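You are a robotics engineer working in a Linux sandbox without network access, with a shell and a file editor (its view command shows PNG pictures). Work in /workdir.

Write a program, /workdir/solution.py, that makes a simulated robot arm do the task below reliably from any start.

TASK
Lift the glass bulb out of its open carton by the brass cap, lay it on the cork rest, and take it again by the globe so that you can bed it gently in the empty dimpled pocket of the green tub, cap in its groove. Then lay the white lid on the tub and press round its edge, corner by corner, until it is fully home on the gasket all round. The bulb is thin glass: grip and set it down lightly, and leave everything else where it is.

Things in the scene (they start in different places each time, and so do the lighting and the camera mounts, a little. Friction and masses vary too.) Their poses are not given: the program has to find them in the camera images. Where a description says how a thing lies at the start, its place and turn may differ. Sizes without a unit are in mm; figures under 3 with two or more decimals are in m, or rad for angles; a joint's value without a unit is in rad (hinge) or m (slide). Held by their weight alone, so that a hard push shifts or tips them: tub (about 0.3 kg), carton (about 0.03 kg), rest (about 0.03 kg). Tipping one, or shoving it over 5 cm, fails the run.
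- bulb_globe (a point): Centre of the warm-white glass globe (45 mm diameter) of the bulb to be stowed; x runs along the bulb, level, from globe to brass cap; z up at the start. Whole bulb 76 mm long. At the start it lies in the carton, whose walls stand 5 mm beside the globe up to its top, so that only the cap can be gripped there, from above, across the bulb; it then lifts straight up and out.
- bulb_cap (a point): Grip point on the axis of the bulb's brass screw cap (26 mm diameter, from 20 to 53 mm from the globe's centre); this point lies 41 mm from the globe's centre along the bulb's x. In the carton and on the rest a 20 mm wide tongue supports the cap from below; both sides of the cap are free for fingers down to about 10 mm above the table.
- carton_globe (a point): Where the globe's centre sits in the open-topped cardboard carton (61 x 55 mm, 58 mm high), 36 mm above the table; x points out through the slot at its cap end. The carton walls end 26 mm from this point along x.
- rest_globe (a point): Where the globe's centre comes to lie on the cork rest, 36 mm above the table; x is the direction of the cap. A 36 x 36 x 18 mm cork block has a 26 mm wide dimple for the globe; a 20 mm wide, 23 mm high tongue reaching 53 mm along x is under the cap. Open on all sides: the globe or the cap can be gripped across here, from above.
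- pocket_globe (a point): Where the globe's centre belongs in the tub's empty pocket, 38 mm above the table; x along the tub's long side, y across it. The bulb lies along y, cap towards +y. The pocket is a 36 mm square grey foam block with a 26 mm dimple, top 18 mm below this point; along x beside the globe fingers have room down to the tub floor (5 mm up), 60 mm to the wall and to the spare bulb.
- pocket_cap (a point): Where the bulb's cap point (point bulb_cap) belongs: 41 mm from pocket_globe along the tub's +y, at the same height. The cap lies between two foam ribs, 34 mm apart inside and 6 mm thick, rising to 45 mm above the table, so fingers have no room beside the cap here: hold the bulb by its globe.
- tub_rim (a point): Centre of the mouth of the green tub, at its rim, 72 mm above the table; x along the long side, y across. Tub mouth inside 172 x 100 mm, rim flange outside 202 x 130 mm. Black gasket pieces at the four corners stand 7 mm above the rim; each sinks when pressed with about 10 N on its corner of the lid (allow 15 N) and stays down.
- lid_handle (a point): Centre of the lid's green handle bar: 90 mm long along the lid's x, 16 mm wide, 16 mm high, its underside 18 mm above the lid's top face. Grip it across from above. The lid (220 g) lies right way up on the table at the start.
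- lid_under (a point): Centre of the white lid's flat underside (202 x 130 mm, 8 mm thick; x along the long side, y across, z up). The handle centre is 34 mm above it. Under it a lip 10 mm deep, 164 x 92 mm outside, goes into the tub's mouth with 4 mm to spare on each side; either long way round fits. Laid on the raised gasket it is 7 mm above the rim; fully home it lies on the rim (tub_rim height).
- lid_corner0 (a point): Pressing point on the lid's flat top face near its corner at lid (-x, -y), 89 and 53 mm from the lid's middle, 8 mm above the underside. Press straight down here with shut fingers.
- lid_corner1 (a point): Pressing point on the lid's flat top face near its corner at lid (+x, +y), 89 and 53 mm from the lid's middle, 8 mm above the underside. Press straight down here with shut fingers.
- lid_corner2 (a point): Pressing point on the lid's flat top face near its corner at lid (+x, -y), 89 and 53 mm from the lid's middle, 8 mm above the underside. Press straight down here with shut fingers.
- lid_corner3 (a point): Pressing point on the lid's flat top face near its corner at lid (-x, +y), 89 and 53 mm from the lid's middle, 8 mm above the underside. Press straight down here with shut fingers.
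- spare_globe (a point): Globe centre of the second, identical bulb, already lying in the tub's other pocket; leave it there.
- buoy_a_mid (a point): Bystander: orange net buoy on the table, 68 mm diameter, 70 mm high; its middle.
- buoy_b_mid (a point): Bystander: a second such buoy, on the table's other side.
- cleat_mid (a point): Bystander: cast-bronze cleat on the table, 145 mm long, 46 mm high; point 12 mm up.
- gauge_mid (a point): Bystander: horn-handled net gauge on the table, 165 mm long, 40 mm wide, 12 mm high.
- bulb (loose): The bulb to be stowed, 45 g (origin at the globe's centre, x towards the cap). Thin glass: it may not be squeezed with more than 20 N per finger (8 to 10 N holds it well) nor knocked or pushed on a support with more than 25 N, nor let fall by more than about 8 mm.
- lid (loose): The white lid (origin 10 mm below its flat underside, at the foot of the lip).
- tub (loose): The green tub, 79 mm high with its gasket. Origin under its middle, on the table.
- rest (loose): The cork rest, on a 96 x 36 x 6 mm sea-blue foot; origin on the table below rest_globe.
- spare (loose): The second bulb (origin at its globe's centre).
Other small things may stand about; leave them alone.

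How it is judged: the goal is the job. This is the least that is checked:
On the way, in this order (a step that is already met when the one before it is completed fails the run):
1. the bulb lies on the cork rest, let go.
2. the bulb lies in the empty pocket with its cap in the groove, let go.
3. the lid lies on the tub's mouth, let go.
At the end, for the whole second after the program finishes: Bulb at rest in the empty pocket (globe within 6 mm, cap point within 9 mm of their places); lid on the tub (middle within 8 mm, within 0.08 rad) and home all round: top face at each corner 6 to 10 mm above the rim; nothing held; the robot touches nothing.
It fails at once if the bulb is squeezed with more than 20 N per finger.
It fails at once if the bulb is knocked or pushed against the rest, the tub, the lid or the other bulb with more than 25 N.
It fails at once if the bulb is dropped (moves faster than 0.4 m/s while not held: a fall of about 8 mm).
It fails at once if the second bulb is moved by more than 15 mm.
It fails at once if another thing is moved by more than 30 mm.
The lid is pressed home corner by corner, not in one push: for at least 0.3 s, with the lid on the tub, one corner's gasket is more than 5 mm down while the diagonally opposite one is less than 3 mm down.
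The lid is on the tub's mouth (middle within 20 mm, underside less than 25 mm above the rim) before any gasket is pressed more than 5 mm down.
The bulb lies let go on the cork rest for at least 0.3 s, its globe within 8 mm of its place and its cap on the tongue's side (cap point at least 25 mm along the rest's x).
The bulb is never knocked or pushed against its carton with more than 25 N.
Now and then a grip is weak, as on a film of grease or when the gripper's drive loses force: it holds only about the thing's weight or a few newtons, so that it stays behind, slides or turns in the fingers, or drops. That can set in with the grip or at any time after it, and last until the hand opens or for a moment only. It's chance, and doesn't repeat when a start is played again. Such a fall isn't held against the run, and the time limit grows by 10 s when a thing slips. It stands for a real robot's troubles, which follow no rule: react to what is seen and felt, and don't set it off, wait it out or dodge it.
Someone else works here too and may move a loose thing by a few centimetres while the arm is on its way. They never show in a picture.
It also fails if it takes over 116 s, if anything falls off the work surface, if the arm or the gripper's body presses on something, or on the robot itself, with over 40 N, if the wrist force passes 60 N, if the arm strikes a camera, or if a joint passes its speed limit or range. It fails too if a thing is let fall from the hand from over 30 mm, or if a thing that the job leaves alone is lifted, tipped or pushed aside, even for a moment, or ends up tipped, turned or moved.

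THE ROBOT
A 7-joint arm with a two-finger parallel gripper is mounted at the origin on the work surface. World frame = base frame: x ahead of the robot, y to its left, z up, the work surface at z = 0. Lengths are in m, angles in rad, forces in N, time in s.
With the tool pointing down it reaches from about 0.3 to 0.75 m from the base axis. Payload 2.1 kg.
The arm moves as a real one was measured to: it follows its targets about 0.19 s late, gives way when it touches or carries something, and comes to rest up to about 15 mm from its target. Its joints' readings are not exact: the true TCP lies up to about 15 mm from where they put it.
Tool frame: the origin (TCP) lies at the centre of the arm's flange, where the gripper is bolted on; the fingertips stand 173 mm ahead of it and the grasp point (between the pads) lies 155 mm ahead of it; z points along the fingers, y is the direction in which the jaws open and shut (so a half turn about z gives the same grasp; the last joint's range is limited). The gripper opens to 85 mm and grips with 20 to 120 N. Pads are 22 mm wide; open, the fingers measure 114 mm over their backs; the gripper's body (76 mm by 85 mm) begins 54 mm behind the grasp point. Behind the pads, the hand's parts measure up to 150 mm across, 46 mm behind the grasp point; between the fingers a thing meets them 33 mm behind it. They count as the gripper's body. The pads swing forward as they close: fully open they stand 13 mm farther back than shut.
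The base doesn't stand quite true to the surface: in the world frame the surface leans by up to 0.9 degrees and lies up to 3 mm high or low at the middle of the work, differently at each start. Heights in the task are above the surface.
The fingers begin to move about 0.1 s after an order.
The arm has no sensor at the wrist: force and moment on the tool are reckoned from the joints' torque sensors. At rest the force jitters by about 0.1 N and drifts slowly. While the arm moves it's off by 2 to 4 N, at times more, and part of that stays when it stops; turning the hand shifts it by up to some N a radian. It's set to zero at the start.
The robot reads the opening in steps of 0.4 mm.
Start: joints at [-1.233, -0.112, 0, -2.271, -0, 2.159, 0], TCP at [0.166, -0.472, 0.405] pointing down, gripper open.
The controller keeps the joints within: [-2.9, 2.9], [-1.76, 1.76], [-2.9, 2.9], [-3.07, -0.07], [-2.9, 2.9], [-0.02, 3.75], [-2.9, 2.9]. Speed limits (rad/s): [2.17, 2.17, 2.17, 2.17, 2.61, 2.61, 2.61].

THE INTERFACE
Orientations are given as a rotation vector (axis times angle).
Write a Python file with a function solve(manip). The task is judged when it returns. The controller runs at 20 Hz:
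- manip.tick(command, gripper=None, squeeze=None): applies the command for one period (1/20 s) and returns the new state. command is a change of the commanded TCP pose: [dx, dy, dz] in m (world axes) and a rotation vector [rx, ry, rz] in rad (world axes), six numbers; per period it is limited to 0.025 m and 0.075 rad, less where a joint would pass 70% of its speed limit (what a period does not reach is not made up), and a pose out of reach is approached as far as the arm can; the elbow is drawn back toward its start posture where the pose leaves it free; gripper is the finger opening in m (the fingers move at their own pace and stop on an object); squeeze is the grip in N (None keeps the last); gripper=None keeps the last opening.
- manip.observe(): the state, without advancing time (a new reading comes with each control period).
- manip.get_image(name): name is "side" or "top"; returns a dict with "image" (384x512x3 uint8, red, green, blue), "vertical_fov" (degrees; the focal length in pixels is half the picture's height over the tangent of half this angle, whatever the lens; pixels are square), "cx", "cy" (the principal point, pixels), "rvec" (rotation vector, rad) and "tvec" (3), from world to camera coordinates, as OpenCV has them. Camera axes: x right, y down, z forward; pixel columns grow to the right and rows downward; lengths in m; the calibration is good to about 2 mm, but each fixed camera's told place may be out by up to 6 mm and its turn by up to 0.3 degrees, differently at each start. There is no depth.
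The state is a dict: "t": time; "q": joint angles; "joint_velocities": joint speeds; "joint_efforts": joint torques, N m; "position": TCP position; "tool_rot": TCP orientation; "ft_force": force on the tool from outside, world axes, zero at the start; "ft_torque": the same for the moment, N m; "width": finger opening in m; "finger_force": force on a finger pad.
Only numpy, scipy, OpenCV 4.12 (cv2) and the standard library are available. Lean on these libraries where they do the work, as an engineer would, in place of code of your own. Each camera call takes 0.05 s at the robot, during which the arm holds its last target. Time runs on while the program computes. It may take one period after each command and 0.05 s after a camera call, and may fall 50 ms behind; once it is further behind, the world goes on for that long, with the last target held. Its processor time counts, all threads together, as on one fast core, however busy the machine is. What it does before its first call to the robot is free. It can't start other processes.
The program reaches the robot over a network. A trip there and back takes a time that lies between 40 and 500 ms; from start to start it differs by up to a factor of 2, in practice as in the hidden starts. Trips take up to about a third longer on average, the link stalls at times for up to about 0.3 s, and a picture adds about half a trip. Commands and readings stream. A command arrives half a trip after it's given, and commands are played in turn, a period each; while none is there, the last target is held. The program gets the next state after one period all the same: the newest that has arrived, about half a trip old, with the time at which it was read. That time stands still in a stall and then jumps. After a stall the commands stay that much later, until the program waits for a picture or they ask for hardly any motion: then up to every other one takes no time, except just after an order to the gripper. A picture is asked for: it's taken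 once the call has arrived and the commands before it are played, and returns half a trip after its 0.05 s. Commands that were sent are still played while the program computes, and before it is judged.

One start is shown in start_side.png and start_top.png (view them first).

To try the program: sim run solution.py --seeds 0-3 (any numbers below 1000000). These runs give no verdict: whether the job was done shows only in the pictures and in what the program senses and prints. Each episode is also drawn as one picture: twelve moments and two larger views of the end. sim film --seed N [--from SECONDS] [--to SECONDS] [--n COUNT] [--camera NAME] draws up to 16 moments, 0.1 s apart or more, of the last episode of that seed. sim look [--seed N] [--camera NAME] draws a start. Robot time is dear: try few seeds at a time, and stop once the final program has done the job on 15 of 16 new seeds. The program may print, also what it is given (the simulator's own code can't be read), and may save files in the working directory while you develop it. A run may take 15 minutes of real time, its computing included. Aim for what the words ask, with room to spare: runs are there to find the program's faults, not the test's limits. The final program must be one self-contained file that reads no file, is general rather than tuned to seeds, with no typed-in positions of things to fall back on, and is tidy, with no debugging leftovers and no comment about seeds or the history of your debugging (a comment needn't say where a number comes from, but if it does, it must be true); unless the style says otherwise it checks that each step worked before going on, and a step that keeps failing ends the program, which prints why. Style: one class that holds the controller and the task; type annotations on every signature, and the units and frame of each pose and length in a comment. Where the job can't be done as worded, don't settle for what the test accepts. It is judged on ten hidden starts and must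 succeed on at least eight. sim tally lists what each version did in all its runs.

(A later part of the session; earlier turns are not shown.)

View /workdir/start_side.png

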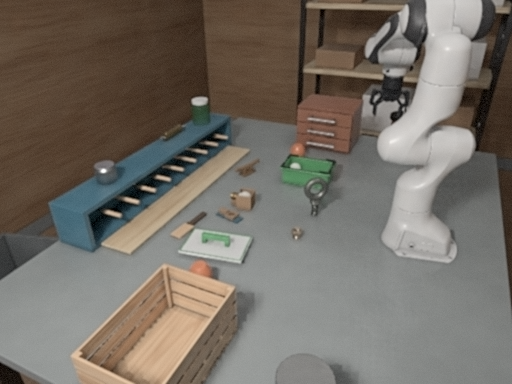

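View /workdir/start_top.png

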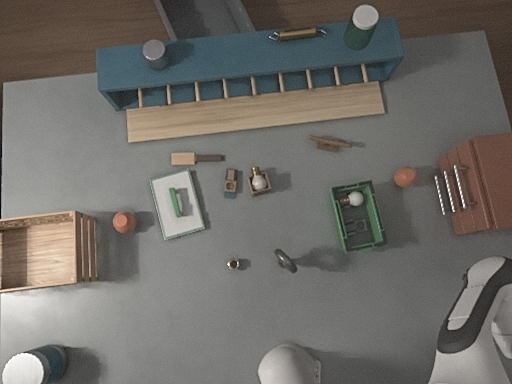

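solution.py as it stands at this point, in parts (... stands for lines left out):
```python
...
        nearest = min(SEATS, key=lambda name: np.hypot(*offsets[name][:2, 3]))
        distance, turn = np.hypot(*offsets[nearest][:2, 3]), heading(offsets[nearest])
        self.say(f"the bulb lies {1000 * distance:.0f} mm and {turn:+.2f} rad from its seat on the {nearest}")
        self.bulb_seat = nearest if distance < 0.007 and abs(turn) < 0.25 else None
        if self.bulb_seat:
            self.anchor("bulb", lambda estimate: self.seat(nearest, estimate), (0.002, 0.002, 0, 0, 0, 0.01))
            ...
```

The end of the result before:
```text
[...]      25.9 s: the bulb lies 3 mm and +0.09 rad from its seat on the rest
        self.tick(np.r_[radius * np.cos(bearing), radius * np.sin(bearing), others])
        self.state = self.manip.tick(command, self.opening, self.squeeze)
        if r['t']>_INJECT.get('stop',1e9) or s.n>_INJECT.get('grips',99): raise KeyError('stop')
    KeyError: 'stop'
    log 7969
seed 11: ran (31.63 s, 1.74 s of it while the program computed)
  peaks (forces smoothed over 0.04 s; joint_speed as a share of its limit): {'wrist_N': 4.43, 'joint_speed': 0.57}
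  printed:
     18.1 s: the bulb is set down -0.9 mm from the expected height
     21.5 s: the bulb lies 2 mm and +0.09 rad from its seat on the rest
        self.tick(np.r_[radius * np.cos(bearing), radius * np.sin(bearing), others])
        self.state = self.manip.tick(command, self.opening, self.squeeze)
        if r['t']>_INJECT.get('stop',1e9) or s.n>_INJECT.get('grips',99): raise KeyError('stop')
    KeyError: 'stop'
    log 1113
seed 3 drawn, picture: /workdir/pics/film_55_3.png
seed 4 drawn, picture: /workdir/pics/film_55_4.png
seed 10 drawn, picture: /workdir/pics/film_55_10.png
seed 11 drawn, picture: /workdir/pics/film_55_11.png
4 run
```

```bash
cd /workdir && python - <<'EOF'
s=open('solution.py').read()
a='''abs(turn) < 0.25 else None'''
assert a in s
s=s.replace(a,'''abs(turn) < (0.19 if nearest == "tub" else 0.28) else None''')
open('solution.py','w').write(s)
EOF
sed -n 1,112p solution.py; awk 'length>120{print FILENAME": "FNR": "length}' solution.py; python -m pyflakes solution.py 2>&1 | head
```

```bash
cd /workdir && n=$(grep -n "^class BulbPacker" solution.py | cut -d: -f1); sed -n "$n,$((n+400))p" solution.py
```

```bash
cd /workdir && n=$(grep -n "^class BulbPacker" solution.py | cut -d: -f1); sed -n "$((n+401)),\$p" solution.py
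```

```text
"""Stow a glass bulb in a tub by way of a cork rest, then press the tub's lid home.

Things are found by drawing simple models of them and comparing these with the pictures. One Kalman
filter holds their poses together with the errors of the joint readings, of the cameras' told poses
and of the table's plane, so that the hand and the things are known in one frame.

Units: m, rad, N and s; pixels (px) in pictures; only the drawn models are built in mm.
Frames: world (the robot's base); table (the world, tilted and raised onto the work surface); tool
(at the flange, z along the fingers, y along the jaws' travel); each thing's own, as in the task.
A "pose" is a 4x4 matrix. An "aim" is (x, y, z, lean, pitch, yaw) in the table frame: the place of the
pinch point, and the turn about x, y and z from a hand that points down with its tool x along +x.
"""
from functools import partial
from itertools import product
from operator import itemgetter
from types import SimpleNamespace as Record
from typing import Any, Callable, Optional, Sequence

import cv2
import numpy as np
from scipy import sparse
from scipy.linalg import block_diag
from scipy.spatial import cKDTree
from scipy.spatial.transform import Rotation

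Array = np.ndarray
Face = tuple[Array, Array, str]  # corners (mm, the thing's frame), outward normal, paint
Box = tuple[int, int, int, int]  # left, top, width, height (px)

# ---------------------------------------------------------------- the arm
PERIOD = 0.05  # s
# Modified Denavit-Hartenberg rows (a in m, d in m, alpha in rad); the last frame is the tool's.
LINKS = ((0, 0.333, 0), (0, 0, -np.pi / 2), (0, 0.316, np.pi / 2), (0.0825, 0, np.pi / 2),
         (-0.0825, 0.384, -np.pi / 2), (0, 0, np.pi / 2), (0.088, 0.107, np.pi / 2))
JOINT_STEP = 0.62 * PERIOD * np.array([2.17] * 4 + [2.61] * 3)  # rad a period; the robot cuts at 70%
# The arm acts as a spring and damper on each joint plus one at the flange, against dry friction.
JOINT_SPRING = np.diag([40.0, 30, 50, 25, 35, 25, 10])  # N m/rad
JOINT_DAMPER = np.diag([4.0, 6, 5, 5, 3, 2, 1])  # N m s/rad
TOOL_SPRING = np.diag([400.0] * 3 + [15.0] * 3)  # N/m, N m/rad
TOOL_DAMPER = np.diag([37.0] * 3 + [2.0] * 3)  # N s/m, N m s/rad
JOINT_INERTIA = np.diag([0.7, 0.55, 0.1, 0.03, 0, 0, 0])  # kg m^2
TOOL_MASS = np.diag([2.8] * 3 + [0.0] * 3)  # kg
FRICTION = np.array([0.6, 0.88, 0.75, 0.7, 0.82, 0.73, 0.29])  # N m
TORQUE_BIAS = np.array([0.0, -0.35, 0.0, -0.52, 0.09, -0.12, 0.05])  # N m
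ELBOW_PULL = 0.026 * np.array([0, 1, 1, 1, 1, 1, 0])  # share of the way to the start posture, a period
TRIMMED, UNTRIMMED = (1,) * 6, (0,) * 6  # which parts of an aim get integral action: none in contact
# Capsules that cover the arm in a picture: frame's index, both ends (m, that frame), radius (m).
ARM_HULL = ((2, (0, 0, -0.32), (0, 0, -0.08), 0.075), (2, (0, 0, -0.08), (0.08, 0.04, 0), 0.075),
            (3, (0, 0, -0.05), (0, 0, 0.05), 0.07), (3, (0, 0, 0.03), (-0.0825, 0.1, 0), 0.07),
            (4, (0, 0, -0.27), (0, 0.02, -0.19), 0.063), (4, (0, 0.055, -0.18), (0, 0.095, -0.01), 0.043),
            (4, (0, 0.078, 0), (0, -0.01, 0), 0.058), (5, (0, 0, 0.01), (0.088, 0, 0), 0.052),
            (6, (0, 0, -0.15), (0, 0, -0.03), 0.048), (6, (0.02, 0.055, -0.025), (0.055, 0.02, -0.025), 0.025),
            (6, (0.04, 0.075, -0.022), (0.075, 0.04, -0.022), 0.016))

# ---------------------------------------------------------------- the job
PINCH = 0.162  # m along tool z: bulb held near the fingertips, which keeps the knuckles above the rims
FINGERTIP = 0.173  # m along tool z, fingers shut
# Grips on the bulb (m): distance along it from the globe's centre, its size there, and the opening to come with.
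BY_CAP, BY_GLOBE = Record(along=0.043, size=0.026, opening=0.042), Record(along=0.0, size=0.045, opening=0.059)
CAP_END = 0.048  # m from the globe's centre: where a drooping cap first meets its support
HANDLE_GRIP = 0.039  # m above the lid's origin: 5 mm under the middle of the bar
SEATS = {"carton": (0, 0, 0.036, 0), "rest": (0, 0, 0.036, 0),  # globe's x, y, z (m) and the bulb's yaw
         "tub": (-0.0268, -0.015, 0.038, np.pi / 2)}  # (rad), in the frame of the thing that bears it
SPARE = (0.0584, -0.015, 0.038)  # m, tub frame
LID_RAISED = 0.069  # m, the lid's origin above the table when it lies on the raised gasket
LID_HOME_TOP = 0.080  # m, the lid's top face above the table when it is home
CORNERS = ((-0.088, -0.052), (0.088, -0.052), (0.088, 0.052), (-0.088, 0.052))  # m, lid frame, in a round
# Heights of the pinch point above the table (m). In transit even a dangling bulb clears the tub, or the carton.
CARRY, OVER_CARTON = 0.16, 0.135
HOVER = dict(bulb=0.1, rest=0.11, tub=0.135, lid=0.145)  # last look before gripping the bulb or laying something down
LEAST_SQUEEZE, LID_SQUEEZE, BULB_FORCE = 20.0, 50.0, 10.0  # N on each finger
PAD_STIFFNESS = 16000.0  # N on each finger, at most, per m that the ordered opening is too small
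PRESS_FORCE = 16.0  # N on a corner of the lid
WORK_AREA = (0.24, 0.80, -0.52, 0.52)  # m, table frame: x and y range in which things are looked for
EVERYTHING = ((0.52, 0, 0), 0.35)  # m, table frame: centre and radius of a disc that holds all the things
NUDGE = 0.06  # m, how far a thing may have been moved since it was last seen
ATTEMPTS = 4
LATE = 109.0  # s, after which there is no time to press another corner

# ---------------------------------------------------------------- the filter's state
JOINTS, TABLE = slice(0, 7), slice(7, 10)  # reading errors (rad); the table's height (m) and lean (rad)
# Each of these has a shift (m) and a rotation vector (rad), in its own frame.
SLOTS = {name: slice(10 + 6 * i, 16 + 6 * i)
         for i, name in enumerate(("top", "side", "carton", "rest", "tub", "lid", "bulb"))}
PRIOR = np.r_[[0.004] * 7, 0.002, 0.008, 0.008, ([0.003] * 3 + [0.0025] * 3) * 2, np.zeros(30)]
USUAL_ERRORS = (-0.002, 0.0025, 0.0035, -0.0065, 0.0195, -0.007, -0.017)  # rad, common to all starts
UPRIGHT = (0.03, 0.03, 0, 0, 0, 0.2)  # m and rad, own frame: doubt about a level thing that is roughly found

# ---------------------------------------------------------------- the pictures
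OVERSAMPLE = 4
# Each camera's blur (px), sharpening gain, sharpening radius (px) and colour blur (px).
LENS = {"top": (0.67, 0.6, 1.05, 1.7), "side": (0.88, 0.28, 2.1, 1.75)}
# Rough colours of level faces, as multiples of the table's red, green and blue; upright ones are darker.
PAINTS = dict(white=(1.8, 1.8, 1.72), face=(1.47, 1.45, 1.4), trim=(1, 1.1, 0.98), handle=(0.85, 1.1, 0.85),
              rim=(0.85, 1.08, 0.85), groove=(0.25, 0.35, 0.25), wall=(0.92, 1.35, 0.95), inside=(0.75, 1.1, 0.78),
              floor=(0.5, 0.53, 0.5), foam=(0.68, 0.69, 0.67), gasket=(0.33, 0.38, 0.33), foot=(0.52, 0.65, 0.72),
              cork=(1.28, 1.08, 0.92), dimple=(0.88, 0.7, 0.57), card=(1.3, 1.13, 0.98), shade=(0.5, 0.4, 0.3),
              glass=(1.62, 1.56, 1.48), brass=(1.4, 1.17, 0.85), link=(0.5, 0.5, 0.5), pad=(0.6, 0.6, 0.6),
              drum=(0.5, 0.5, 0.5), flange=(2, 2, 2))
OUTLINE = dict(carton=0.045, rest=0.018, tub=0.07, lid=0.018, bulb=0.0)  # m, a thing's outline above its origin


# ================================================================ geometry
def pose(shift: Sequence[float] = (0, 0, 0), turn: Sequence[float] = (0, 0, 0)) -> Array:
    """The pose with this origin and this rotation vector."""
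    matrix = np.eye(4)
    matrix[:3, :3] = cv2.Rodrigues(np.array(turn, float))[0]
    matrix[:3, 3] = shift
    return matrix


def level(x: float, y: float, z: float, yaw: float) -> Array:
solution.py: 277: 121
solution.py: 386: 127
solution.py: 443: 125
solution.py: 505: 121
solution.py: 545: 121
solution.py: 705: 122
solution.py: 973: 125
solution.py: 1154: 126
```

```text
class BulbPacker:
    """The controller and the task. A step that goes wrong raises RuntimeError and is tried again."""

    def __init__(self, manip: Any) -> None:
        self.manip = manip
        self.state = manip.observe()
        self.start_posture = np.array(self.state["q"])  # rad
        self.estimate, self.covariance = np.r_[USUAL_ERRORS, np.zeros(len(PRIOR) - 7)], np.diag(PRIOR ** 2)
        self.anchors: dict[str, Array] = {}  # pose that a thing's slot corrects: table frame, or tool if held
        self.held: Optional[str] = None
        self.slack = 0  # readings in a row without any force on the pads
        self.bulb_seat: Optional[str] = "carton"  # the thing that the bulb lies on, if any
        self.grip = BY_CAP  # how the bulb is or was last held
        self.jammed = False  # the lid as it lies now could not be pressed home
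        self.pictures: dict[str, Record] = {}
        self.delay = 14  # periods from a command to the reading that shows it; timed with each pair of pictures
        self.posture = self.start_posture.copy()  # rad, the joint readings wanted now
        self.speeds = np.zeros(7)  # rad/s, the joint speeds wanted now
        self.slide = np.zeros(7)  # -1..1, the way each joint last moved
        self.commanded = link_frames(self.posture)[-1]  # the robot's target pose, world frame
        self.trim = np.zeros(6)  # added to the aim to cancel what the arm's model misses
        self.aim = pose_aim(self.tool(self.posture))
        self.trail = [self.aim]  # the latest aims
        self.push = 0.0  # N, downward force asked for
        self.opening, self.squeeze = 0.085, LEAST_SQUEEZE  # m, N

    def say(self, text: object) -> None:
        print(f"{self.state['t']:5.1f} s: {text}")

    # ------------------------------------------------------------ the estimate
    def table(self, estimate: Optional[Array] = None) -> Array:
        """The table frame's pose in the world; its height is counted at the middle of the work area."""
        height, *lean = (self.estimate if estimate is None else estimate)[TABLE]
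        middle = np.mean(WORK_AREA[:2])
        return pose((middle, 0, height), (*lean, 0)) @ pose((-middle, 0, 0))

    def tool(self, q: Array, estimate: Optional[Array] = None) -> Array:
        """The tool's true pose in the table frame at these joint readings."""
        estimate = self.estimate if estimate is None else estimate
        return np.linalg.inv(self.table(estimate)) @ link_frames(q + estimate[JOINTS])[-1]

    def local(self, name: str, estimate: Optional[Array] = None) -> Array:
        """A thing's or camera's pose in the frame that it is anchored to."""
        correction = (self.estimate if estimate is None else estimate)[SLOTS[name]]
        return self.anchors[name] @ pose(correction[:3], correction[3:])

    def where(self, name: str, q: Optional[Array] = None, estimate: Optional[Array] = None) -> Array:
        """A thing's pose in the table frame."""
        if name != self.held:
            return self.local(name, estimate)
        return self.tool(self.state["q"] if q is None else q, estimate) @ self.local(name, estimate)

    def seat(self, name: str, estimate: Optional[Array] = None) -> Array:
        """The pose of a bulb that lies properly on this thing, in the table frame."""
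        return self.local(name, estimate) @ level(*SEATS[name])

    def view(self, name: str, estimate: Optional[Array] = None) -> Record:
        """A camera's latest picture with its corrected pose."""
        return Record(**vars(self.pictures[name]), frame=np.linalg.inv(self.local(name, estimate)) @ self.table(estimate))

    def slope(self, function: Callable[[Array], Array]) -> Array:
        """The Jacobian of a function of the estimate."""
        now = function(self.estimate)
        slope = np.zeros((len(now), len(self.estimate)))
        for i in np.flatnonzero(np.diag(self.covariance)):
            slope[:, i] = (function(self.estimate + 1e-5 * (np.arange(len(self.estimate)) == i)) - now) / 1e-5
        return slope

    def anchor(self, name: str, where: Callable[[Array], Array], doubt: Sequence[float]) -> None:
        """Start afresh on a thing, whose pose is where(estimate) give or take doubt (m, rad; own frame)."""
        slot, origin, change = SLOTS[name], where(self.estimate), np.eye(len(self.estimate))
        change[slot] = self.slope(lambda estimate: twist(np.eye(4), np.linalg.solve(origin, where(estimate))))
        self.covariance = change @ self.covariance @ change.T
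        self.covariance[slot, slot] += np.diag(np.square(doubt))
        self.anchors[name], self.estimate[slot] = origin, 0

    def learn(self, error: Callable[[Array], Array], noise: Array) -> bool:
        """Kalman update towards an error of zero, unless the measurement is implausible."""
        now, slope = error(self.estimate), self.slope(error)
        spread = slope @ self.covariance @ slope.T + noise
        if now @ np.linalg.solve(spread, now) > 25:
            return False
        gain = np.linalg.solve(spread, slope @ self.covariance).T
        before = pose_aim(self.tool(self.posture))
        self.estimate = self.estimate - gain @ now
        self.covariance = self.covariance - gain @ spread @ gain.T
        shift = pose_aim(self.tool(self.posture)) - before  # the arm stays; only the name of its place changes
        self.aim, self.trail = self.aim + shift, [aim + shift for aim in self.trail]
        return True

    def learn_fit(self, camera: str, fit: Record, where: Callable[[Array], Array]) -> bool:
        """Use a fit of something whose pose in the table frame is where(estimate)."""
        def error(estimate: Array) -> Array:
            pixels = project(self.view(camera, estimate), apply(where(estimate), fit.points))
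            return fit.to_values @ (pixels.ravel() - fit.pixels)
        return self.learn(error, fit.noise)

    # ------------------------------------------------------------ seeing
    def take_pictures(self) -> None:
        """Take both pictures; the arm should be still."""
        for name in ("top", "side"):
            asked = self.state["t"]
            shot = self.manip.get_image(name)
            self.state = self.manip.observe()
            if name == "side":  # a picture takes a period and one and a half trips; the arm itself adds a little
                self.delay = min(self.delay, round((self.state["t"] - asked - PERIOD) / 1.5 / PERIOD + 3.3))
            image = np.asarray(shot["image"])
            if name not in self.pictures:
                self.anchors[name] = np.linalg.inv(pose(shot["tvec"], shot["rvec"]))
                self.pictures[name] = Record(
                    name=name, image=image, first=image, plate=image.copy(), centre=np.array([shot["cx"], shot["cy"]]),
                    focal=len(image) / 2 / np.tan(np.radians(shot["vertical_fov"]) / 2))
                self.pictures[name].tone = table_tone(self.view(name))
            self.pictures[name].image, self.pictures[name].q = image, np.array(self.state["q"])
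        # The robot goes on drawing its elbow back while no commands come.
        moves = jacobian(link_frames(self.posture))
        self.posture += (np.eye(7) - np.linalg.pinv(moves) @ moves) @ (self.state["q"] - self.posture)

    def arm_pixels(self, view: Record, q: Array) -> Array:
        """The pixels that the arm covers at these joint readings."""
        covered = np.zeros(view.image.shape[:2], np.uint8)
        frames = np.linalg.inv(self.table()) @ link_frames(q + self.estimate[JOINTS])
        for link, start, end, radius in ARM_HULL:
            points = apply(frames[link], np.linspace(start, end, 8))
            for pixel, seen in zip(project(view, points), apply(view.frame, points)):
                size = view.focal * radius * np.linalg.norm(seen) / seen[2] ** 2 + 2
                cv2.circle(covered, np.rint(pixel).astype(int).tolist(), int(size), 1, -1)
        return (covered > 0) | silhouette(view, model(hand_faces(self.state["width"])), frames[-1])

    def free_pixels(self, view: Record, name: str) -> Array:
        """The pixels in which neither the arm nor another thing can hide this one."""
        def distance(thing: str) -> float:
            middle = apply(self.where(thing, view.q), MODELS[thing].points).mean(0)
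            return float(np.linalg.norm(apply(view.frame, middle)))

        def hides(other: str) -> bool:
            if self.held in (name, other):
                return name != self.held
            if name == "bulb":
                return view.name == "side" and other in ("carton", "tub")
            return name in ("rest", "tub") if other == "bulb" else distance(other) < distance(name)

        hidden = self.arm_pixels(view, view.q)
        for other in MODELS:
            if other != name and other in self.anchors and hides(other):
                hidden |= silhouette(view, MODELS[other], self.where(other, view.q))
        return ~hidden

    def sight(self, name: str, camera: str, reach: int, tilts: Sequence[Sequence[float]] = ()) -> Optional[Record]:
        """Fit a thing within reach px of where it should be; None if the camera sees too little of it.

        Its tilt is fitted too if there are tilts (rotation vectors, own frame) to start from.
        """
        view = self.view(camera)
        where, free = self.where(name, view.q), self.free_pixels(view, name)
        own = silhouette(view, MODELS[name], where)
        if (own & free).sum() < max(0.15 * own.sum(), 100):
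            return None
        poses, turns = [where @ pose(turn=tilt) for tilt in tilts], np.eye(3)[0 if tilts else 2:]
        if name == "bulb":  # it is too small and round to show a turn towards the camera
            turns = (view.frame @ where)[2:3, :3]
        fit = locate(view, MODELS[name], poses or [where], turns, reach, free, name == self.held)
        fit.moved = np.linalg.norm(project(view, fit.pose[:3, 3]) - project(view, where[:3, 3]))  # px
        fit.shown = (own & free).sum() / own.sum()
        return fit if fit.explained > 0.55 else None

    def measure(self, name: str, camera: str, reach: int, tilts: Sequence[Sequence[float]] = ()) -> bool:
        """Improve the estimate of a thing from one picture, if it shows there."""
        fit, q = self.sight(name, camera, reach, tilts), self.pictures[camera].q
        return fit is not None and self.learn_fit(camera, fit, lambda estimate: self.where(name, q, estimate))

    def measure_arm(self) -> None:
        """Improve the estimate from the wrist's disc, seen from above, and the empty hand, seen from the side."""
        top = self.view("top")
        wrist = np.r_[top.q[:6], 0]
        edge = apply(self.tool(wrist), WRIST_DISC)
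        shift = find_disc(top, edge, 14)
        if shift is not None:
            middle = project(top, edge).mean(0) + shift
            self.learn(lambda estimate: project(self.view("top", estimate), apply(
                self.tool(wrist, estimate), WRIST_DISC)).mean(0) - middle, 0.2 ** 2 * np.eye(2))
        if self.held:
            return
        side = self.view("side")
        tool, hand = self.tool(side.q), model(hand_faces(self.state["width"]))
        fit = locate(side, hand, [tool], (side.frame @ tool)[2:3, :3], 6, np.ones(side.image.shape[:2]), True)
        fit.noise += np.diag([0.1, 0.1, 4])  # the links are only sketched, which spoils the turn most
        if fit.explained > 0.7:
            self.learn_fit("side", fit, lambda estimate: self.tool(side.q, estimate))

    def look(self) -> None:
        """Stop, take pictures, learn what they say of the arm, and bring the plates up to date."""
        self.wait(0.25)
        self.take_pictures()
        self.measure_arm()
        for camera, picture in self.pictures.items():
            view = self.view(camera)
            hidden = self.arm_pixels(view, view.q)
            if self.held:
                hidden |= silhouette(view, MODELS[self.held], self.where(self.held))
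            clear = cv2.dilate(np.uint8(hidden), np.ones((21, 21), np.uint8)) == 0
            picture.plate[clear] = picture.image[clear]

    def spot(self, name: str, near: Optional[Array] = None, reach: float = NUDGE, height: float = 0.0) -> Array:
        """A thing's rough pose in the table frame, from the top picture, if its origin is at this height (m).

        It is looked for within reach (m) of a pose, if one is given, or else all over the work area.
        """
        top, bounds = self.view("top"), WORK_AREA
        free = ~self.arm_pixels(top, top.q)
        if self.held:
            free &= ~silhouette(top, MODELS[self.held], self.where(self.held))
        if near is not None:
            reach += np.linalg.norm(MODELS[name].points[:, :2], axis=1).max() + 0.02
            bounds = (near[:2, 3:] + (-reach, reach)).ravel()
        if name == "bulb":  # much looks like a bulb, so it has to be new to its place, or else in its carton
            free &= ~silhouette(top, MODELS["bulb"], self.where("tub") @ level(*SPARE, np.pi / 2))
            top.plate = np.where(silhouette(top, MODELS["bulb"], self.seat("carton"))[..., None], top.tone, top.first)
            score, where = search_bulb(top, bounds, height, free)
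        else:
            score, where = search_table(top, name, bounds, height, free, False)
        if score < (0.1 if name == "bulb" else 0.4):
            raise RuntimeError(f"the {name} is nowhere to be seen")
        return where

    def find(self, name: str, near: Optional[Array] = None) -> None:
        """Find a thing that stands on the table in the top picture, close to a pose if one is given."""
        where = self.spot(name, near)
        self.anchor(name, lambda _: where, UPRIGHT)
        if not self.measure(name, "top", 3):
            raise RuntimeError(f"what looks most like the {name} does not fit its shape")

    def step_aside(self, point: Sequence[float], radius: float) -> None:
        """Swing about the base just far enough for the top camera to see a disc (m, table frame), and look."""
        view = self.view("top")
        disc = np.vstack([circle(r, 24) for r in np.linspace(0, radius, 4)]) + point
        columns, rows = np.clip(project(view, disc), 0, np.array(view.image.shape[1::-1]) - 1).astype(int).T
        bearing, height, posture = np.arctan2(self.aim[1], self.aim[0]), max(self.aim[2], CARRY), self.posture

        def swung(angle: float) -> Array:
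            return aim_at((0.52 * np.cos(angle), 0.52 * np.sin(angle), height), self.aim[5] + angle - bearing)

        for _ in range(4):
            posture = self.towards(posture, self.table() @ aim_pose(swung(bearing)), np.zeros(7))
        margin = 0.1 if self.held == "lid" else 0.0  # rad
        for goal in sorted(np.arange(-1.1, 1.0, 0.08), key=lambda angle: abs(angle - bearing)):
            angle = goal - bearing - margin * np.sign(goal - bearing)
            if not self.arm_pixels(view, posture + angle * np.eye(7)[0])[rows, columns].any():
                break
        else:
            goal = -1.1
        self.move(at_height(self.aim, height), 0.25)
        self.move(swung(goal))
        self.look()

    def find_again(self, name: str) -> None:
        """Get out of the top camera's way and find a thing that may have been moved."""
        last = self.where(name)
        if name == "bulb":
            self.find_bulb(last)
        elif name == "lid":
            self.find_lid(last)
        else:
            self.step_aside(last[:3, 3], np.abs(MODELS[name].points[:, :2]).max() + 0.04)
            self.find(name, last)
            self.measure(name, "side", 3)

    def approach(self, name: str, hover: Callable[[], Array]) -> None:
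        """Go to an aim close over a thing and make sure that it is still there: someone may move it meanwhile."""
        unmoved = False
        for _ in range(ATTEMPTS):
            goal = hover()
            self.move(at_height(goal, max(goal[2], self.aim[2])))
            self.move(goal, 0.25)
            self.look()
            fits = [fit for camera in ("top", "side") if (fit := self.sight(name, camera, 10))]
            if unmoved or fits and max(fits, key=lambda fit: fit.shown).moved < 2.0:
                return
            before = self.where(name)
            self.find_again(name)
            distance = np.linalg.norm((self.where(name) - before)[:2, 3])
            self.say(f"on a second look the {name} is {1000 * distance:.0f} mm from where it was")
            unmoved = distance < 0.005  # it was only hard to see from the side
        raise RuntimeError(f"the {name} is never where it was last seen")

    # ------------------------------------------------------------ moving
    def reached(self) -> Array:
        """The aim that the latest joint readings amount to."""
        return pose_aim(self.tool(self.state["q"]))

    def towards(self, posture: Array, goal: Array, wish: Array) -> Array:
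        """One Newton step of the joint readings to a tool pose (world frame), as like a wished step (rad) as can be."""
        frames = link_frames(posture + self.estimate[JOINTS])
        moves = jacobian(frames)
        return posture + wish + np.linalg.pinv(moves) @ (twist(frames[-1], goal) - moves @ wish)

    def tick(self, aim: Array, trimmed: Sequence[float] = TRIMMED) -> None:
        """Follow an aim for one period, leading the arm by what its friction and damping will hold back."""
        self.aim, self.trail = aim, self.trail[-self.delay - 3:] + [aim]
        lever = np.array([1, 1, 1, 0.1, 0.1, 0.1])  # m per m and m per rad
        error = self.trail[max(0, len(self.trail) - 1 - self.delay)] - self.reached()
        error -= np.clip(error, -0.0003 / lever, 0.0003 / lever)
        calm = 1 / (1 + (np.ptp(self.trail, axis=0) * lever / 0.002) ** 2)
        calm[[0, 1, 3, 4, 5]] *= min(calm[[0, 1, 5]])
        self.trim += 0.4 / self.delay * calm * trimmed * error
        self.trim = np.clip(self.trim, -0.008 / lever, 0.008 / lever)

        goal = self.table() @ aim_pose(aim + self.trim)
        posture = self.towards(self.posture, goal, ELBOW_PULL * (self.start_posture - self.posture))
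        posture = self.towards(posture, goal, np.zeros(7))
        moves = jacobian(link_frames(posture))
        speeds = (posture - self.posture) / PERIOD
        speeding_up = (speeds - self.speeds) / PERIOD
        self.posture, self.speeds = posture, speeds
        self.slide = np.clip(self.slide + speeds * PERIOD / 0.001, -1, 1)
        press = np.array([0, 0, -self.push])
        torque = (FRICTION * self.slide + TORQUE_BIAS + moves.T @ np.r_[press, np.cross(FINGERTIP * goal[:3, 2], press)]
                  + 0.8 * (JOINT_DAMPER + moves.T @ TOOL_DAMPER @ moves) @ speeds
                  + 0.8 * (JOINT_INERTIA + moves.T @ TOOL_MASS @ moves) @ speeding_up)
        lead = np.linalg.solve(JOINT_SPRING + moves.T @ TOOL_SPRING @ moves, torque)

        # The robot drops what exceeds its limits, so stay inside them and send the rest next time.
        command = twist(self.commanded, link_frames(posture + lead)[-1])
        command /= max(1, np.linalg.norm(command[:3]) / 0.024, np.linalg.norm(command[3:]) / 0.072,
                       np.max(np.abs(np.linalg.pinv(moves) @ command) / JOINT_STEP))
        self.commanded = pose(self.commanded[:3, 3] + command[:3],
                              (Rotation.from_rotvec(command[3:]) * Rotation.from_matrix(self.commanded[:3, :3])).as_rotvec())
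        self.state = self.manip.tick(command, self.opening, self.squeeze)
        self.slack = self.slack + 1 if self.state["finger_force"] < 0.05 or self.state["width"] < 0.008 else 0
        if self.held and self.slack > 3:
            raise RuntimeError(f"the {self.held} slipped out of the fingers")

    def wait(self, duration: float, trimmed: Sequence[float] = TRIMMED) -> None:
        for _ in range(round(duration / PERIOD)):
            self.tick(self.aim, trimmed)

    def move(self, goal: Array, speed: float = 0.33) -> None:
        """Move to an aim at up to a speed (m/s). Long moves swing round the base, well out from it."""
        ends = np.array([[np.hypot(*aim[:2]), np.arctan2(aim[1], aim[0]), *aim[2:]] for aim in (self.aim, goal)])
        change = ends[1] - ends[0]
        if not change.any():
            return
        bulge = max(0.0, 0.53 - ends[:, 0].mean()) if abs(change[1]) > 0.6 else 0.0  # m
        length = np.linalg.norm([change[0], change[1] * (ends[:, 0].max() + bulge), change[2]])
        cruise = max(length / speed, np.linalg.norm(change[3:]) / 1.15, abs(change[5] - change[1]) / 1.35)  # s
        ramp = np.clip(np.sqrt(cruise * 0.4), 0.15, 0.45)  # s
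        count = round((max(cruise, ramp) + ramp) / PERIOD)
        times = (np.arange(count) + 0.5) * PERIOD
        pace = np.sin(np.pi / 2 * np.minimum(np.minimum(times, times[::-1]) / ramp, 1)) ** 2
        for share in np.cumsum(pace) / pace.sum():
            radius, bearing, *others = ends[0] + share * change
            radius += bulge * np.sin(np.pi * share)
            self.tick(np.r_[radius * np.cos(bearing), radius * np.sin(bearing), others])

    def settle(self) -> None:
        """Wait until the pinch point is within a millimetre or so of its aim."""
        for count in range(30):
            error = np.abs(self.aim - self.reached())
            if count >= self.delay and np.all(error < (0.0011, 0.0011, 0.002, 0.02, 0.02, 0.012)):
                return
            self.tick(self.aim)
        if error[:3].max() > 0.004:
            raise RuntimeError("the hand does not get to its aim")

    def lower(self, goal: Array, enough: float) -> None:
        """Set down what is held at an aim, until it pushes back with enough force (N) or is surely down.

        Contact well above the aim means that the thing is askew, and a little more force may right it.
        """
        self.move(at_height(goal, goal[2] + 0.014), 0.11)
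        self.settle()
        forces: list[float] = []
        for height in np.r_[np.arange(0.014, -0.009, -0.0007), [-0.009] * self.delay]:
            self.tick(at_height(goal, goal[2] + height), (height > 0.005, height > 0.005, 0, 0, 0, 0))
            forces.append(self.state["ft_force"][2])
            # The force reading shifts as the arm starts to move, so count from its least value after that.
            moving = forces[self.delay + 2:]
            limit = enough + np.clip(1000 * (self.reached()[2] - goal[2] - 0.003), 0, 4)
            if len(moving) > 3 and np.mean(moving[-2:]) - np.convolve(moving, np.ones(3) / 3, "valid").min() > limit:
                break
        landed = self.reached()[2]
        self.say(f"the {self.held} is set down {1000 * (landed - goal[2]):+.1f} mm from the expected height")
        for height in np.linspace(self.aim[2], landed - 0.001, 4)[1:]:
            self.tick(at_height(goal, height), UNTRIMMED)

    def set_fingers(self, opening: float) -> None:
        """Order an opening (m) and wait until the readings show that the fingers have stopped."""
        self.opening, widths = opening, []
        while len(widths) < self.delay + 3 or np.ptp(widths[-3:]) > 0.0005 and len(widths) < 50:
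            read = self.state["t"]
            self.tick(self.aim, UNTRIMMED)
            if self.state["t"] > read:
                widths.append(self.state["width"])

    def let_go(self, opening: float) -> None:
        """Open the fingers to an opening (m); what they held stays where it is."""
        name, q = self.held, np.array(self.state["q"])
        if name:
            self.anchor(name, lambda estimate: self.where(name, q, estimate), (0.001, 0.001, 0.001, 0, 0, 0.01))
        self.held, self.opening, self.squeeze = None, opening, LEAST_SQUEEZE
        for _ in range(40):
```

```text
            self.tick(self.aim, UNTRIMMED)
            if self.state["width"] > opening - 0.003:
                return
        raise RuntimeError("the fingers do not open")

    def descend(self, goal: Array) -> None:
        """Bring the open hand straight down to an aim."""
        self.move(at_height(goal, self.aim[2]))
        self.settle()
        self.move(goal, 0.12)
        self.settle()

    def roomiest(self, point: Array, yaw: float, opening: float, bearer: Optional[str],
                 skews: Sequence[float] = (0,)) -> tuple[float, Array]:
        """The room (m) and the aim at a point of the bulb (m, table frame) that best keep the hand off other things.

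        The hand leans if it must, or turns from the yaw by one of the skews (rad). The bulb's bearer does not count.
        """
        hand = skin(model(hand_faces(opening)))
        things = cKDTree(np.vstack([apply(self.where(name), SKINS[name]) for name in SKINS if name != bearer]))
        plenty, choices = 0.01, []  # m
        for skew, lean in product(skews, (0, 0.12, -0.12, 0.24, -0.24, 0.36, -0.36)):
            aim = aim_at(point, yaw + skew, lean)
            points = apply(aim_pose(aim), hand)
            points = points[points[:, 2] < 0.1]
            room = min(things.query(points, distance_upper_bound=plenty)[0].min(initial=plenty),
                       points[:, 2].min(initial=1) - 0.004)
            choices.append((room - 0.004 * abs(lean) - 0.006 * abs(skew), room, aim))
            if choices[0][1] >= plenty:
                break
        return max(choices, key=itemgetter(0))[1:]

    # ------------------------------------------------------------ the bulb
    def find_bulb(self, near: Optional[Array] = None) -> None:
        """Step aside, find the bulb, close to a pose if one is given, and see what it lies on."""
        self.step_aside(*(EVERYTHING if near is None else (near[:3, 3], 0.08)))
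        if near is None:
            self.anchors.pop("bulb", None)
            self.find("tub", self.where("tub"))
        where = self.spot("bulb", near, height=SEATS["rest"][2])
        boxed = np.linalg.solve(self.seat("carton"), where)
        if np.hypot(*boxed[:2, 3]) < 0.02 and abs(heading(boxed)) < 0.5:  # there it shows best together with the carton
            self.find("carton", self.where("carton"))
            self.anchor("bulb", lambda estimate: self.seat("carton", estimate), np.zeros(6))
            self.bulb_seat = "carton"
            return
        self.anchor("bulb", lambda _: where, UPRIGHT)
        self.measure("bulb", "top", 3)
        offsets = {name: np.linalg.solve(self.seat(name), self.where("bulb")) for name in SEATS}
        nearest = min(SEATS, key=lambda name: np.hypot(*offsets[name][:2, 3]))
        distance, turn = np.hypot(*offsets[nearest][:2, 3]), heading(offsets[nearest])
        self.say(f"the bulb lies {1000 * distance:.0f} mm and {turn:+.2f} rad from its seat on the {nearest}")
        self.bulb_seat = nearest if distance < 0.007 and abs(turn) < (0.19 if nearest == "tub" else 0.28) else None
        if self.bulb_seat:
            self.anchor("bulb", lambda estimate: self.seat(nearest, estimate), (0.002, 0.002, 0, 0, 0, 0.01))
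            self.measure("bulb", "top", 3)
        else:
            in_tub = np.all(np.abs(apply(np.linalg.inv(self.where("tub")), where[:3, 3])[:2]) < (0.086, 0.05))
            if not in_tub and distance > 0.012:
                where = self.spot("bulb", where, 0.01, 0.0225) @ pose(turn=(0, 0.2, 0))  # on the table, cap down
            self.anchor("bulb", lambda _: where, (0.01, 0.01, 0.008, 0, 0.1, 0.2))
            if not self.measure("bulb", "top", 3):
                raise RuntimeError("what looks most like the bulb does not fit its shape")
            self.measure("bulb", "side", 4)
        if near is None and np.hypot(*offsets["rest"][:2, 3]) > 0.05:
            self.find("rest", self.where("rest"))

    def grip_bulb(self) -> None:
        """Close the fingers on the bulb.

        Even the least squeeze would break the glass, so the force is set through the opening, in steps
        that stay harmless if the drive is weak for a while and then recovers.
        """
        along, size = self.grip.along, self.grip.size
        self.set_fingers(size + 0.0007)
        while (force := self.state["finger_force"]) < BULB_FORCE - 2:
            step = min(0.0005, (BULB_FORCE - force) / PAD_STIFFNESS)
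            self.set_fingers(self.opening - step)
            gained = self.state["finger_force"] - force
            if self.state["width"] > self.opening + 0.0007 or force > 1 and gained < 0.15 * step * PAD_STIFFNESS:
                raise RuntimeError(f"the grip on the bulb stays weak, at {force + gained:.1f} N")
            if self.opening < size - 0.004:
                raise RuntimeError("the bulb is not between the pads")
        q = np.array(self.state["q"])

        def in_hand(estimate: Array) -> Array:
            """The pads centre the bulb, and lay a cap square; its place along them and its droop stay."""
            bulb = np.linalg.solve(self.tool(q, estimate), self.where("bulb", q, estimate))
            x, y, z = bulb[:3, 0] * (1, along == 0, 1)
            turn = Rotation.from_euler("XZY", (np.pi, np.arctan2(-y, x), np.arctan2(z, np.hypot(x, y))))
            return pose(apply(bulb, (along, 0, 0)) * (1, 0, 1), turn.as_rotvec()) @ pose((-along, 0, 0))

        self.anchor("bulb", in_hand, np.zeros(6))
        self.held, self.bulb_seat = "bulb", None

    def choose_grip(self, bound_for: str) -> tuple[Record, Array]:
        """The grip and the aim for the bulb: by the cap in the carton, by the globe elsewhere if there is room."""
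        bulb, seat = self.seat("carton") if self.bulb_seat == "carton" else self.where("bulb"), self.seat(bound_for)
        boxed = np.linalg.norm((bulb - self.seat("carton"))[:2, 3]) < 0.012
        flip = min((0, np.pi), key=lambda turn: max(abs(off_radial(bulb[:3, 3], heading(bulb) + turn)),
                                                    abs(off_radial(seat[:3, 3], heading(seat) + turn))))
        choices = []
        for grip in [BY_CAP] if boxed else [BY_GLOBE] if self.bulb_seat else [BY_GLOBE, BY_CAP]:
            point = apply(bulb, (grip.along, 0, 0))
            point[2] = max(point[2], grip.size / 2, 0.018)  # keeps the fingertips off the table
            skews = (0, 0.25, -0.25, 0.5, -0.5) if grip is BY_GLOBE and not self.bulb_seat else (0,)
            room, aim = self.roomiest(point, heading(bulb) + flip, grip.opening, "carton" if boxed else self.bulb_seat, skews)
            choices.append((min(room, 0.004), grip, aim))
        room, grip, aim = max(choices, key=itemgetter(0))
        if room < 0.001 and not self.bulb_seat:
            raise RuntimeError("there is no room for the fingers beside the bulb")
        return grip, aim

    def pick_bulb(self, bound_for: str) -> None:
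        """Lift the bulb from wherever it lies."""
        self.opening = self.choose_grip(bound_for)[0].opening
        self.approach("carton" if self.bulb_seat == "carton" else "bulb",
                      lambda: at_height(self.choose_grip(bound_for)[1], HOVER["bulb"]))
        self.grip, aim = self.choose_grip(bound_for)
        self.opening = self.grip.opening
        self.descend(aim)
        boxed = self.bulb_seat == "carton"
        if boxed:
            self.anchor("bulb", lambda estimate: self.seat("carton", estimate), np.zeros(6))
        self.grip_bulb()
        self.move(at_height(self.aim, OVER_CARTON if boxed else CARRY), 0.16)

    def check_held_bulb(self) -> None:
        """See in the side picture whether a weak grip has let the bulb droop or slide between the pads."""
        side, was = self.view("side"), self.local("bulb")
        tool, heavy_side = self.tool(side.q), np.sign(apply(was, (0.015, 0, 0))[0])
        slips = [(0.0, 0.0)] + [(droop, slide) for droop in np.arange(0, 1.9, 0.2) for slide in (0, 0.005, 0.01)]
        poses = [pose((0, 0, PINCH + slide), (0, -heavy_side * droop, 0)) @ pose((0, 0, -PINCH)) @ was
                 for droop, slide in slips]
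        free = ~silhouette(side, model(hand_faces(self.state["width"])), tool)
        evidence = bulb_evidence(side, [tool @ where for where in poses], free)
        best = int(evidence.argmax())
        if evidence[best] > evidence[0] + 12:
            self.say(f"the bulb has drooped by {slips[best][0]:.1f} rad and slid by {1000 * slips[best][1]:.0f} mm")
            self.anchor("bulb", lambda _: poses[best], np.zeros(6))

    def bulb_turn(self) -> tuple[float, float]:
        """The held bulb's yaw (rad) from the upright hand's, and its droop (rad, cap below globe)."""
        bulb = self.local("bulb")
        return float(np.arctan2(-bulb[0, 1], -bulb[1, 1])), float(np.arctan2(bulb[2, 0], -bulb[2, 2]))

    def laying_path(self, name: str, opening: float) -> list[Array]:
        """Aims that put the held bulb's lower end on its seat and swing it level about that end."""
        seat, (skew, droop) = self.seat(name), self.bulb_turn()
        end = np.array([CAP_END if droop > 0 else 0, 0, 0])
        to_pinch = apply(np.linalg.inv(self.local("bulb")), (0, 0, PINCH)) - end  # m, bulb frame
        points = [apply(seat @ pose(end, (0, angle, 0)), to_pinch)
                  for angle in np.linspace(droop, 0, 1 + int(abs(droop) / 0.15))[:-1].tolist() + [0]]
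        yaw = heading(seat) - skew
        lean = 0.0 if name == "tub" else self.roomiest(points[-1], yaw, opening, name)[1][3]
        return [aim_at(point, yaw, lean) for point in points]

    def lay_bulb(self, name: str) -> None:
        """Lay the held bulb on the rest or in the tub's pocket, let go, and check that it lies there."""
        opening = self.grip.size + 0.011
        self.approach(name, lambda: at_height(self.laying_path(name, opening)[-1], HOVER[name]))
        self.check_held_bulb()
        *swing, goal = self.laying_path(name, opening)
        self.move(at_height((swing or [goal])[0], self.aim[2]))
        if len(swing) > 1 and self.grip is BY_CAP:
            # With the globe in the dimple, ease the grip: turning the bulb in a firm one would drag the rest along.
            self.move(swing[0], 0.08)
            self.set_fingers(self.opening + max(0.0, self.state["finger_force"] - 2.0) / PAD_STIFFNESS)
        for aim in swing:
            if aim[2] > goal[2] + 0.014:
                self.move(aim, 0.06)
        self.lower(goal, 3.0)
        self.let_go(opening)
        self.find_bulb(self.seat(name))
        if self.bulb_seat != name:
            raise RuntimeError(f"the bulb does not lie properly on the {name}")

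    def bring_bulb(self, name: str, again: bool) -> None:
        """Bring the bulb from wherever it is to the rest or the tub."""
        if again and not self.held:
            self.find_bulb()
        while self.bulb_seat != name:
            if not self.held:
                self.pick_bulb(name)
            # The pocket only has room for a square grip on the globe; any other is changed on the rest.
            square = abs(wrap(self.bulb_turn()[0], np.pi)) < 0.2 and self.grip is BY_GLOBE
            self.lay_bulb(name if square else "rest")

    # ------------------------------------------------------------ the lid
    def find_lid(self, near: Optional[Array] = None) -> None:
        """Step aside and find the lid, close to a pose if one is given, however it lies."""
        self.step_aside(*(EVERYTHING if near is None else (near[:3, 3], 0.15)))
        where = self.spot("lid", near)
        if np.linalg.norm((where - self.where("tub"))[:2, 3]) < 0.1:
            where = self.spot("lid", where, 0.04, LID_RAISED)
        self.anchor("lid", lambda _: where, UPRIGHT)
        self.measure("lid", "top", 3)
        # Only the side camera shows its height and tilt.
        leanings = [(x, y, 0) for x in (0, -0.2, 0.2, -0.4, 0.4) for y in (0, -0.22, 0.22)]
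        fits = [self.sight("lid", "side", 14, tilts) for tilts in (leanings[:1], leanings)]
        fit = max(filter(None, fits), key=lambda fit: fit.explained, default=None)
        if fit and fit.explained > 0.8:
            self.anchor("lid", lambda _: fit.pose, (0.03, 0.03, 0.03, 0.1, 0.1, 0.1))
            self.measure("lid", "side", 1, leanings[:1])
        else:
            self.anchor("lid", lambda estimate: self.local("lid", estimate), (0.002, 0.002, 0.005, 0, 0, 0.02))
        if not self.measure("lid", "top", 12):
            raise RuntimeError("what looks most like the lid does not fit its shape")

    def lid_on_mouth(self) -> bool:
        """Whether the lid lies so squarely on the tub that its lip can be in the mouth."""
        lid = np.linalg.solve(self.where("tub"), self.where("lid"))
        turn = wrap(heading(lid), np.pi)
        self.say(f"the lid lies at {np.round(1000 * lid[:3, 3], 1)} mm and {turn:+.3f} rad in the tub's frame")
        return bool(np.all(np.abs(lid[:3, 3] - (0, 0, LID_RAISED)) < (0.005, 0.005, 0.009)) and abs(turn) < 0.06)

    def lid_aim(self) -> Array:
        """The aim for gripping the handle, the way round that needs the least turn to the tub."""
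        lid = self.where("lid")
        flip = 0 if abs(wrap(heading(lid) - wrap(heading(self.where("tub")), np.pi))) < np.pi / 2 else np.pi
        return pose_aim(lid @ aim_pose(np.array([0, 0, HANDLE_GRIP, 0, 0, flip])))

    def pick_lid(self) -> None:
        """Lift the lid by its handle."""
        self.opening = 0.05
        self.approach("lid", lambda: self.lid_aim() + (0, 0, 0.055, 0, 0, 0))
        self.descend(self.lid_aim())
        self.squeeze = LID_SQUEEZE
        self.set_fingers(0.0)
        if abs(self.state["width"] - 0.016) > 0.004 or self.state["finger_force"] < LID_SQUEEZE / 2:
            raise RuntimeError(f"the fingers shut to {1000 * self.state['width']:.0f} mm with "
                               f"{self.state['finger_force']:.0f} N, which is no safe grip on the lid's handle")
        q = np.array(self.state["q"])

        def in_hand(estimate: Array) -> Array:
            """The pads centre the handle and lay it square; its place along them stays."""
            lid = np.linalg.solve(self.tool(q, estimate), self.where("lid", q, estimate))
            return pose(lid[:3, 3] * (1, 0, 1), (np.pi, 0, 0))

        self.anchor("lid", in_hand, (0.002, 0.0005, 0.004, 0.005, 0.03, 0.005))
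        self.held, self.jammed = "lid", False
        self.move(at_height(self.aim, max(CARRY, self.aim[2] + 0.035)), 0.2)

    def lid_on_tub(self) -> Array:
        """The aim at which the held lid lies on the raised gasket."""
        tub = self.where("tub")
        lid = level(*tub[:2, 3], LID_RAISED, wrap(heading(tub), np.pi))
        return pose_aim(lid @ np.linalg.inv(self.local("lid")))

    def lay_lid(self) -> None:
        """Lay the held lid on the tub, let go, and check that it lies on the mouth."""
        self.approach("tub", lambda: at_height(self.lid_on_tub(), HOVER["lid"]))
        if not self.measure("lid", "side", 8, [(0, 0, 0)]):
            self.say("the lid seems to have shifted in the fingers")
            self.anchor("lid", lambda estimate: self.local("lid", estimate), (0.01, 0, 0.01, 0, 0.15, 0))
            self.measure("lid", "side", 8, [(0, pitch, 0) for pitch in (0, -0.15, 0.15)])
        self.measure("lid", "top", 3)
        goal = self.lid_on_tub()
        self.move(at_height(goal, self.aim[2]))
        self.lower(goal, 4.0)
        self.let_go(0.04)
        self.step_aside(self.where("tub")[:3, 3] + (0, 0, LID_RAISED), 0.12)
        if not (self.measure("lid", "top", 4) and self.lid_on_mouth()):
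            raise RuntimeError("the lid does not lie on the tub's mouth")

    def press_corner(self, corner: Sequence[float]) -> float:
        """Press a corner (m, tub frame) with the shut fingers. Gives its height (m) above home while pressed."""
        home = aim_at(apply(self.where("tub"), (*corner, LID_HOME_TOP + FINGERTIP - PINCH)), self.aim[5])
        above = at_height(home, home[2] + 0.019)  # clear of a corner that has see-sawed up
        if self.aim[2] > above[2] + 0.01:
            self.move(at_height(home, self.aim[2]))
        self.move(above)
        for share in np.linspace(0, 1, 17)[1:]:
            self.push = PRESS_FORCE * max(0.0, 1.6 * share - 0.6)
            self.tick(above + share * (home - above), UNTRIMMED)
        self.wait(0.35 + self.delay * PERIOD, UNTRIMMED)
        height = self.reached()[2] - home[2]
        for share in np.linspace(0, 1, 9)[1:]:
            self.push = PRESS_FORCE * max(0.0, 1 - 2 * share)
            self.tick(home + share * (above - home), UNTRIMMED)
        return float(height)

    def press_lid(self) -> None:
        """Press round the lid, corner by corner, until another round sinks it no further, and check that it is home."""
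        self.opening, heights = 0.0, []
        for corner in CORNERS * ATTEMPTS:
            heights.append(self.press_corner(corner))
            latest = np.array(heights[-4:])
            home = len(heights) >= 4 and latest.max() < 0.005 and np.ptp(latest) < 0.0045  # a raised gasket adds 7 mm
            still = len(heights) >= 8 and np.max(heights[-8:-4] - latest) < 0.002
            if still or home and self.state["t"] > LATE:
                break
        self.say(f"pressed in turn, the corners were {np.round(1000 * np.array(heights), 1)} mm above home")
        self.move(at_height(self.aim, CARRY), 0.25)
        self.jammed = not home
        if self.jammed:
            raise RuntimeError("the lid does not go home")

    def close_tub(self, again: bool) -> None:
        """Bring the lid from wherever it is onto the tub, and press it home."""
        if again and not self.held:
            self.find_lid()
        if not again or self.held or self.jammed or not self.lid_on_mouth():
            if not self.held:
                self.pick_lid()
            if again:
                self.find_again("tub")
            self.lay_lid()
        self.press_lid()

    # ------------------------------------------------------------ the job
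    def survey(self, again: bool) -> None:
        """Find everything, and take a first look at the hand on the way to the carton."""
        if again:
            self.step_aside(*EVERYTHING)
        else:
            self.take_pictures()
        names = ("tub", "lid", "carton", "rest")
        for name in names:
            self.find(name)
        for name in names:
            self.measure(name, "side", 6)
        self.anchor("bulb", lambda estimate: self.seat("carton", estimate), np.zeros(6))
        self.opening = 0.06
        carton = self.where("carton")[:3, 3]
        bearing = np.arctan2(carton[1], carton[0]) - 0.3
        self.move(aim_at((0.52 * np.cos(bearing), 0.52 * np.sin(bearing), CARRY), -1.0))
        self.look()

    def back_off(self) -> None:
        """After a mishap: open the fingers unless they still hold something, and rise."""
        self.push, self.trim = 0.0, np.zeros(6)
        if not self.held or self.slack > 3:
            self.let_go(np.clip(self.state["width"] + 0.012, 0.035, 0.085))
        self.move(at_height(self.aim, max(self.aim[2], CARRY)), 0.2)

    def run(self) -> None:
        """Do the job's steps in turn, each until it works or has failed too often."""
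        steps = {"finding the things": self.survey,
                 "laying the bulb on the rest": partial(self.bring_bulb, "rest"),
                 "bedding the bulb in the tub": partial(self.bring_bulb, "tub"),
                 "closing the tub": self.close_tub}
        for title, step in steps.items():
            for attempt in range(ATTEMPTS):
                try:
                    if attempt:
                        self.back_off()
                    step(attempt > 0)
                    break
                except RuntimeError as error:
                    self.say(error)
            else:
                self.say(f"giving up: {title} failed {ATTEMPTS} times, lastly for the reason above")
                return
        self.say("done")


def solve(manip: Any) -> None:
    BulbPacker(manip).run()
```

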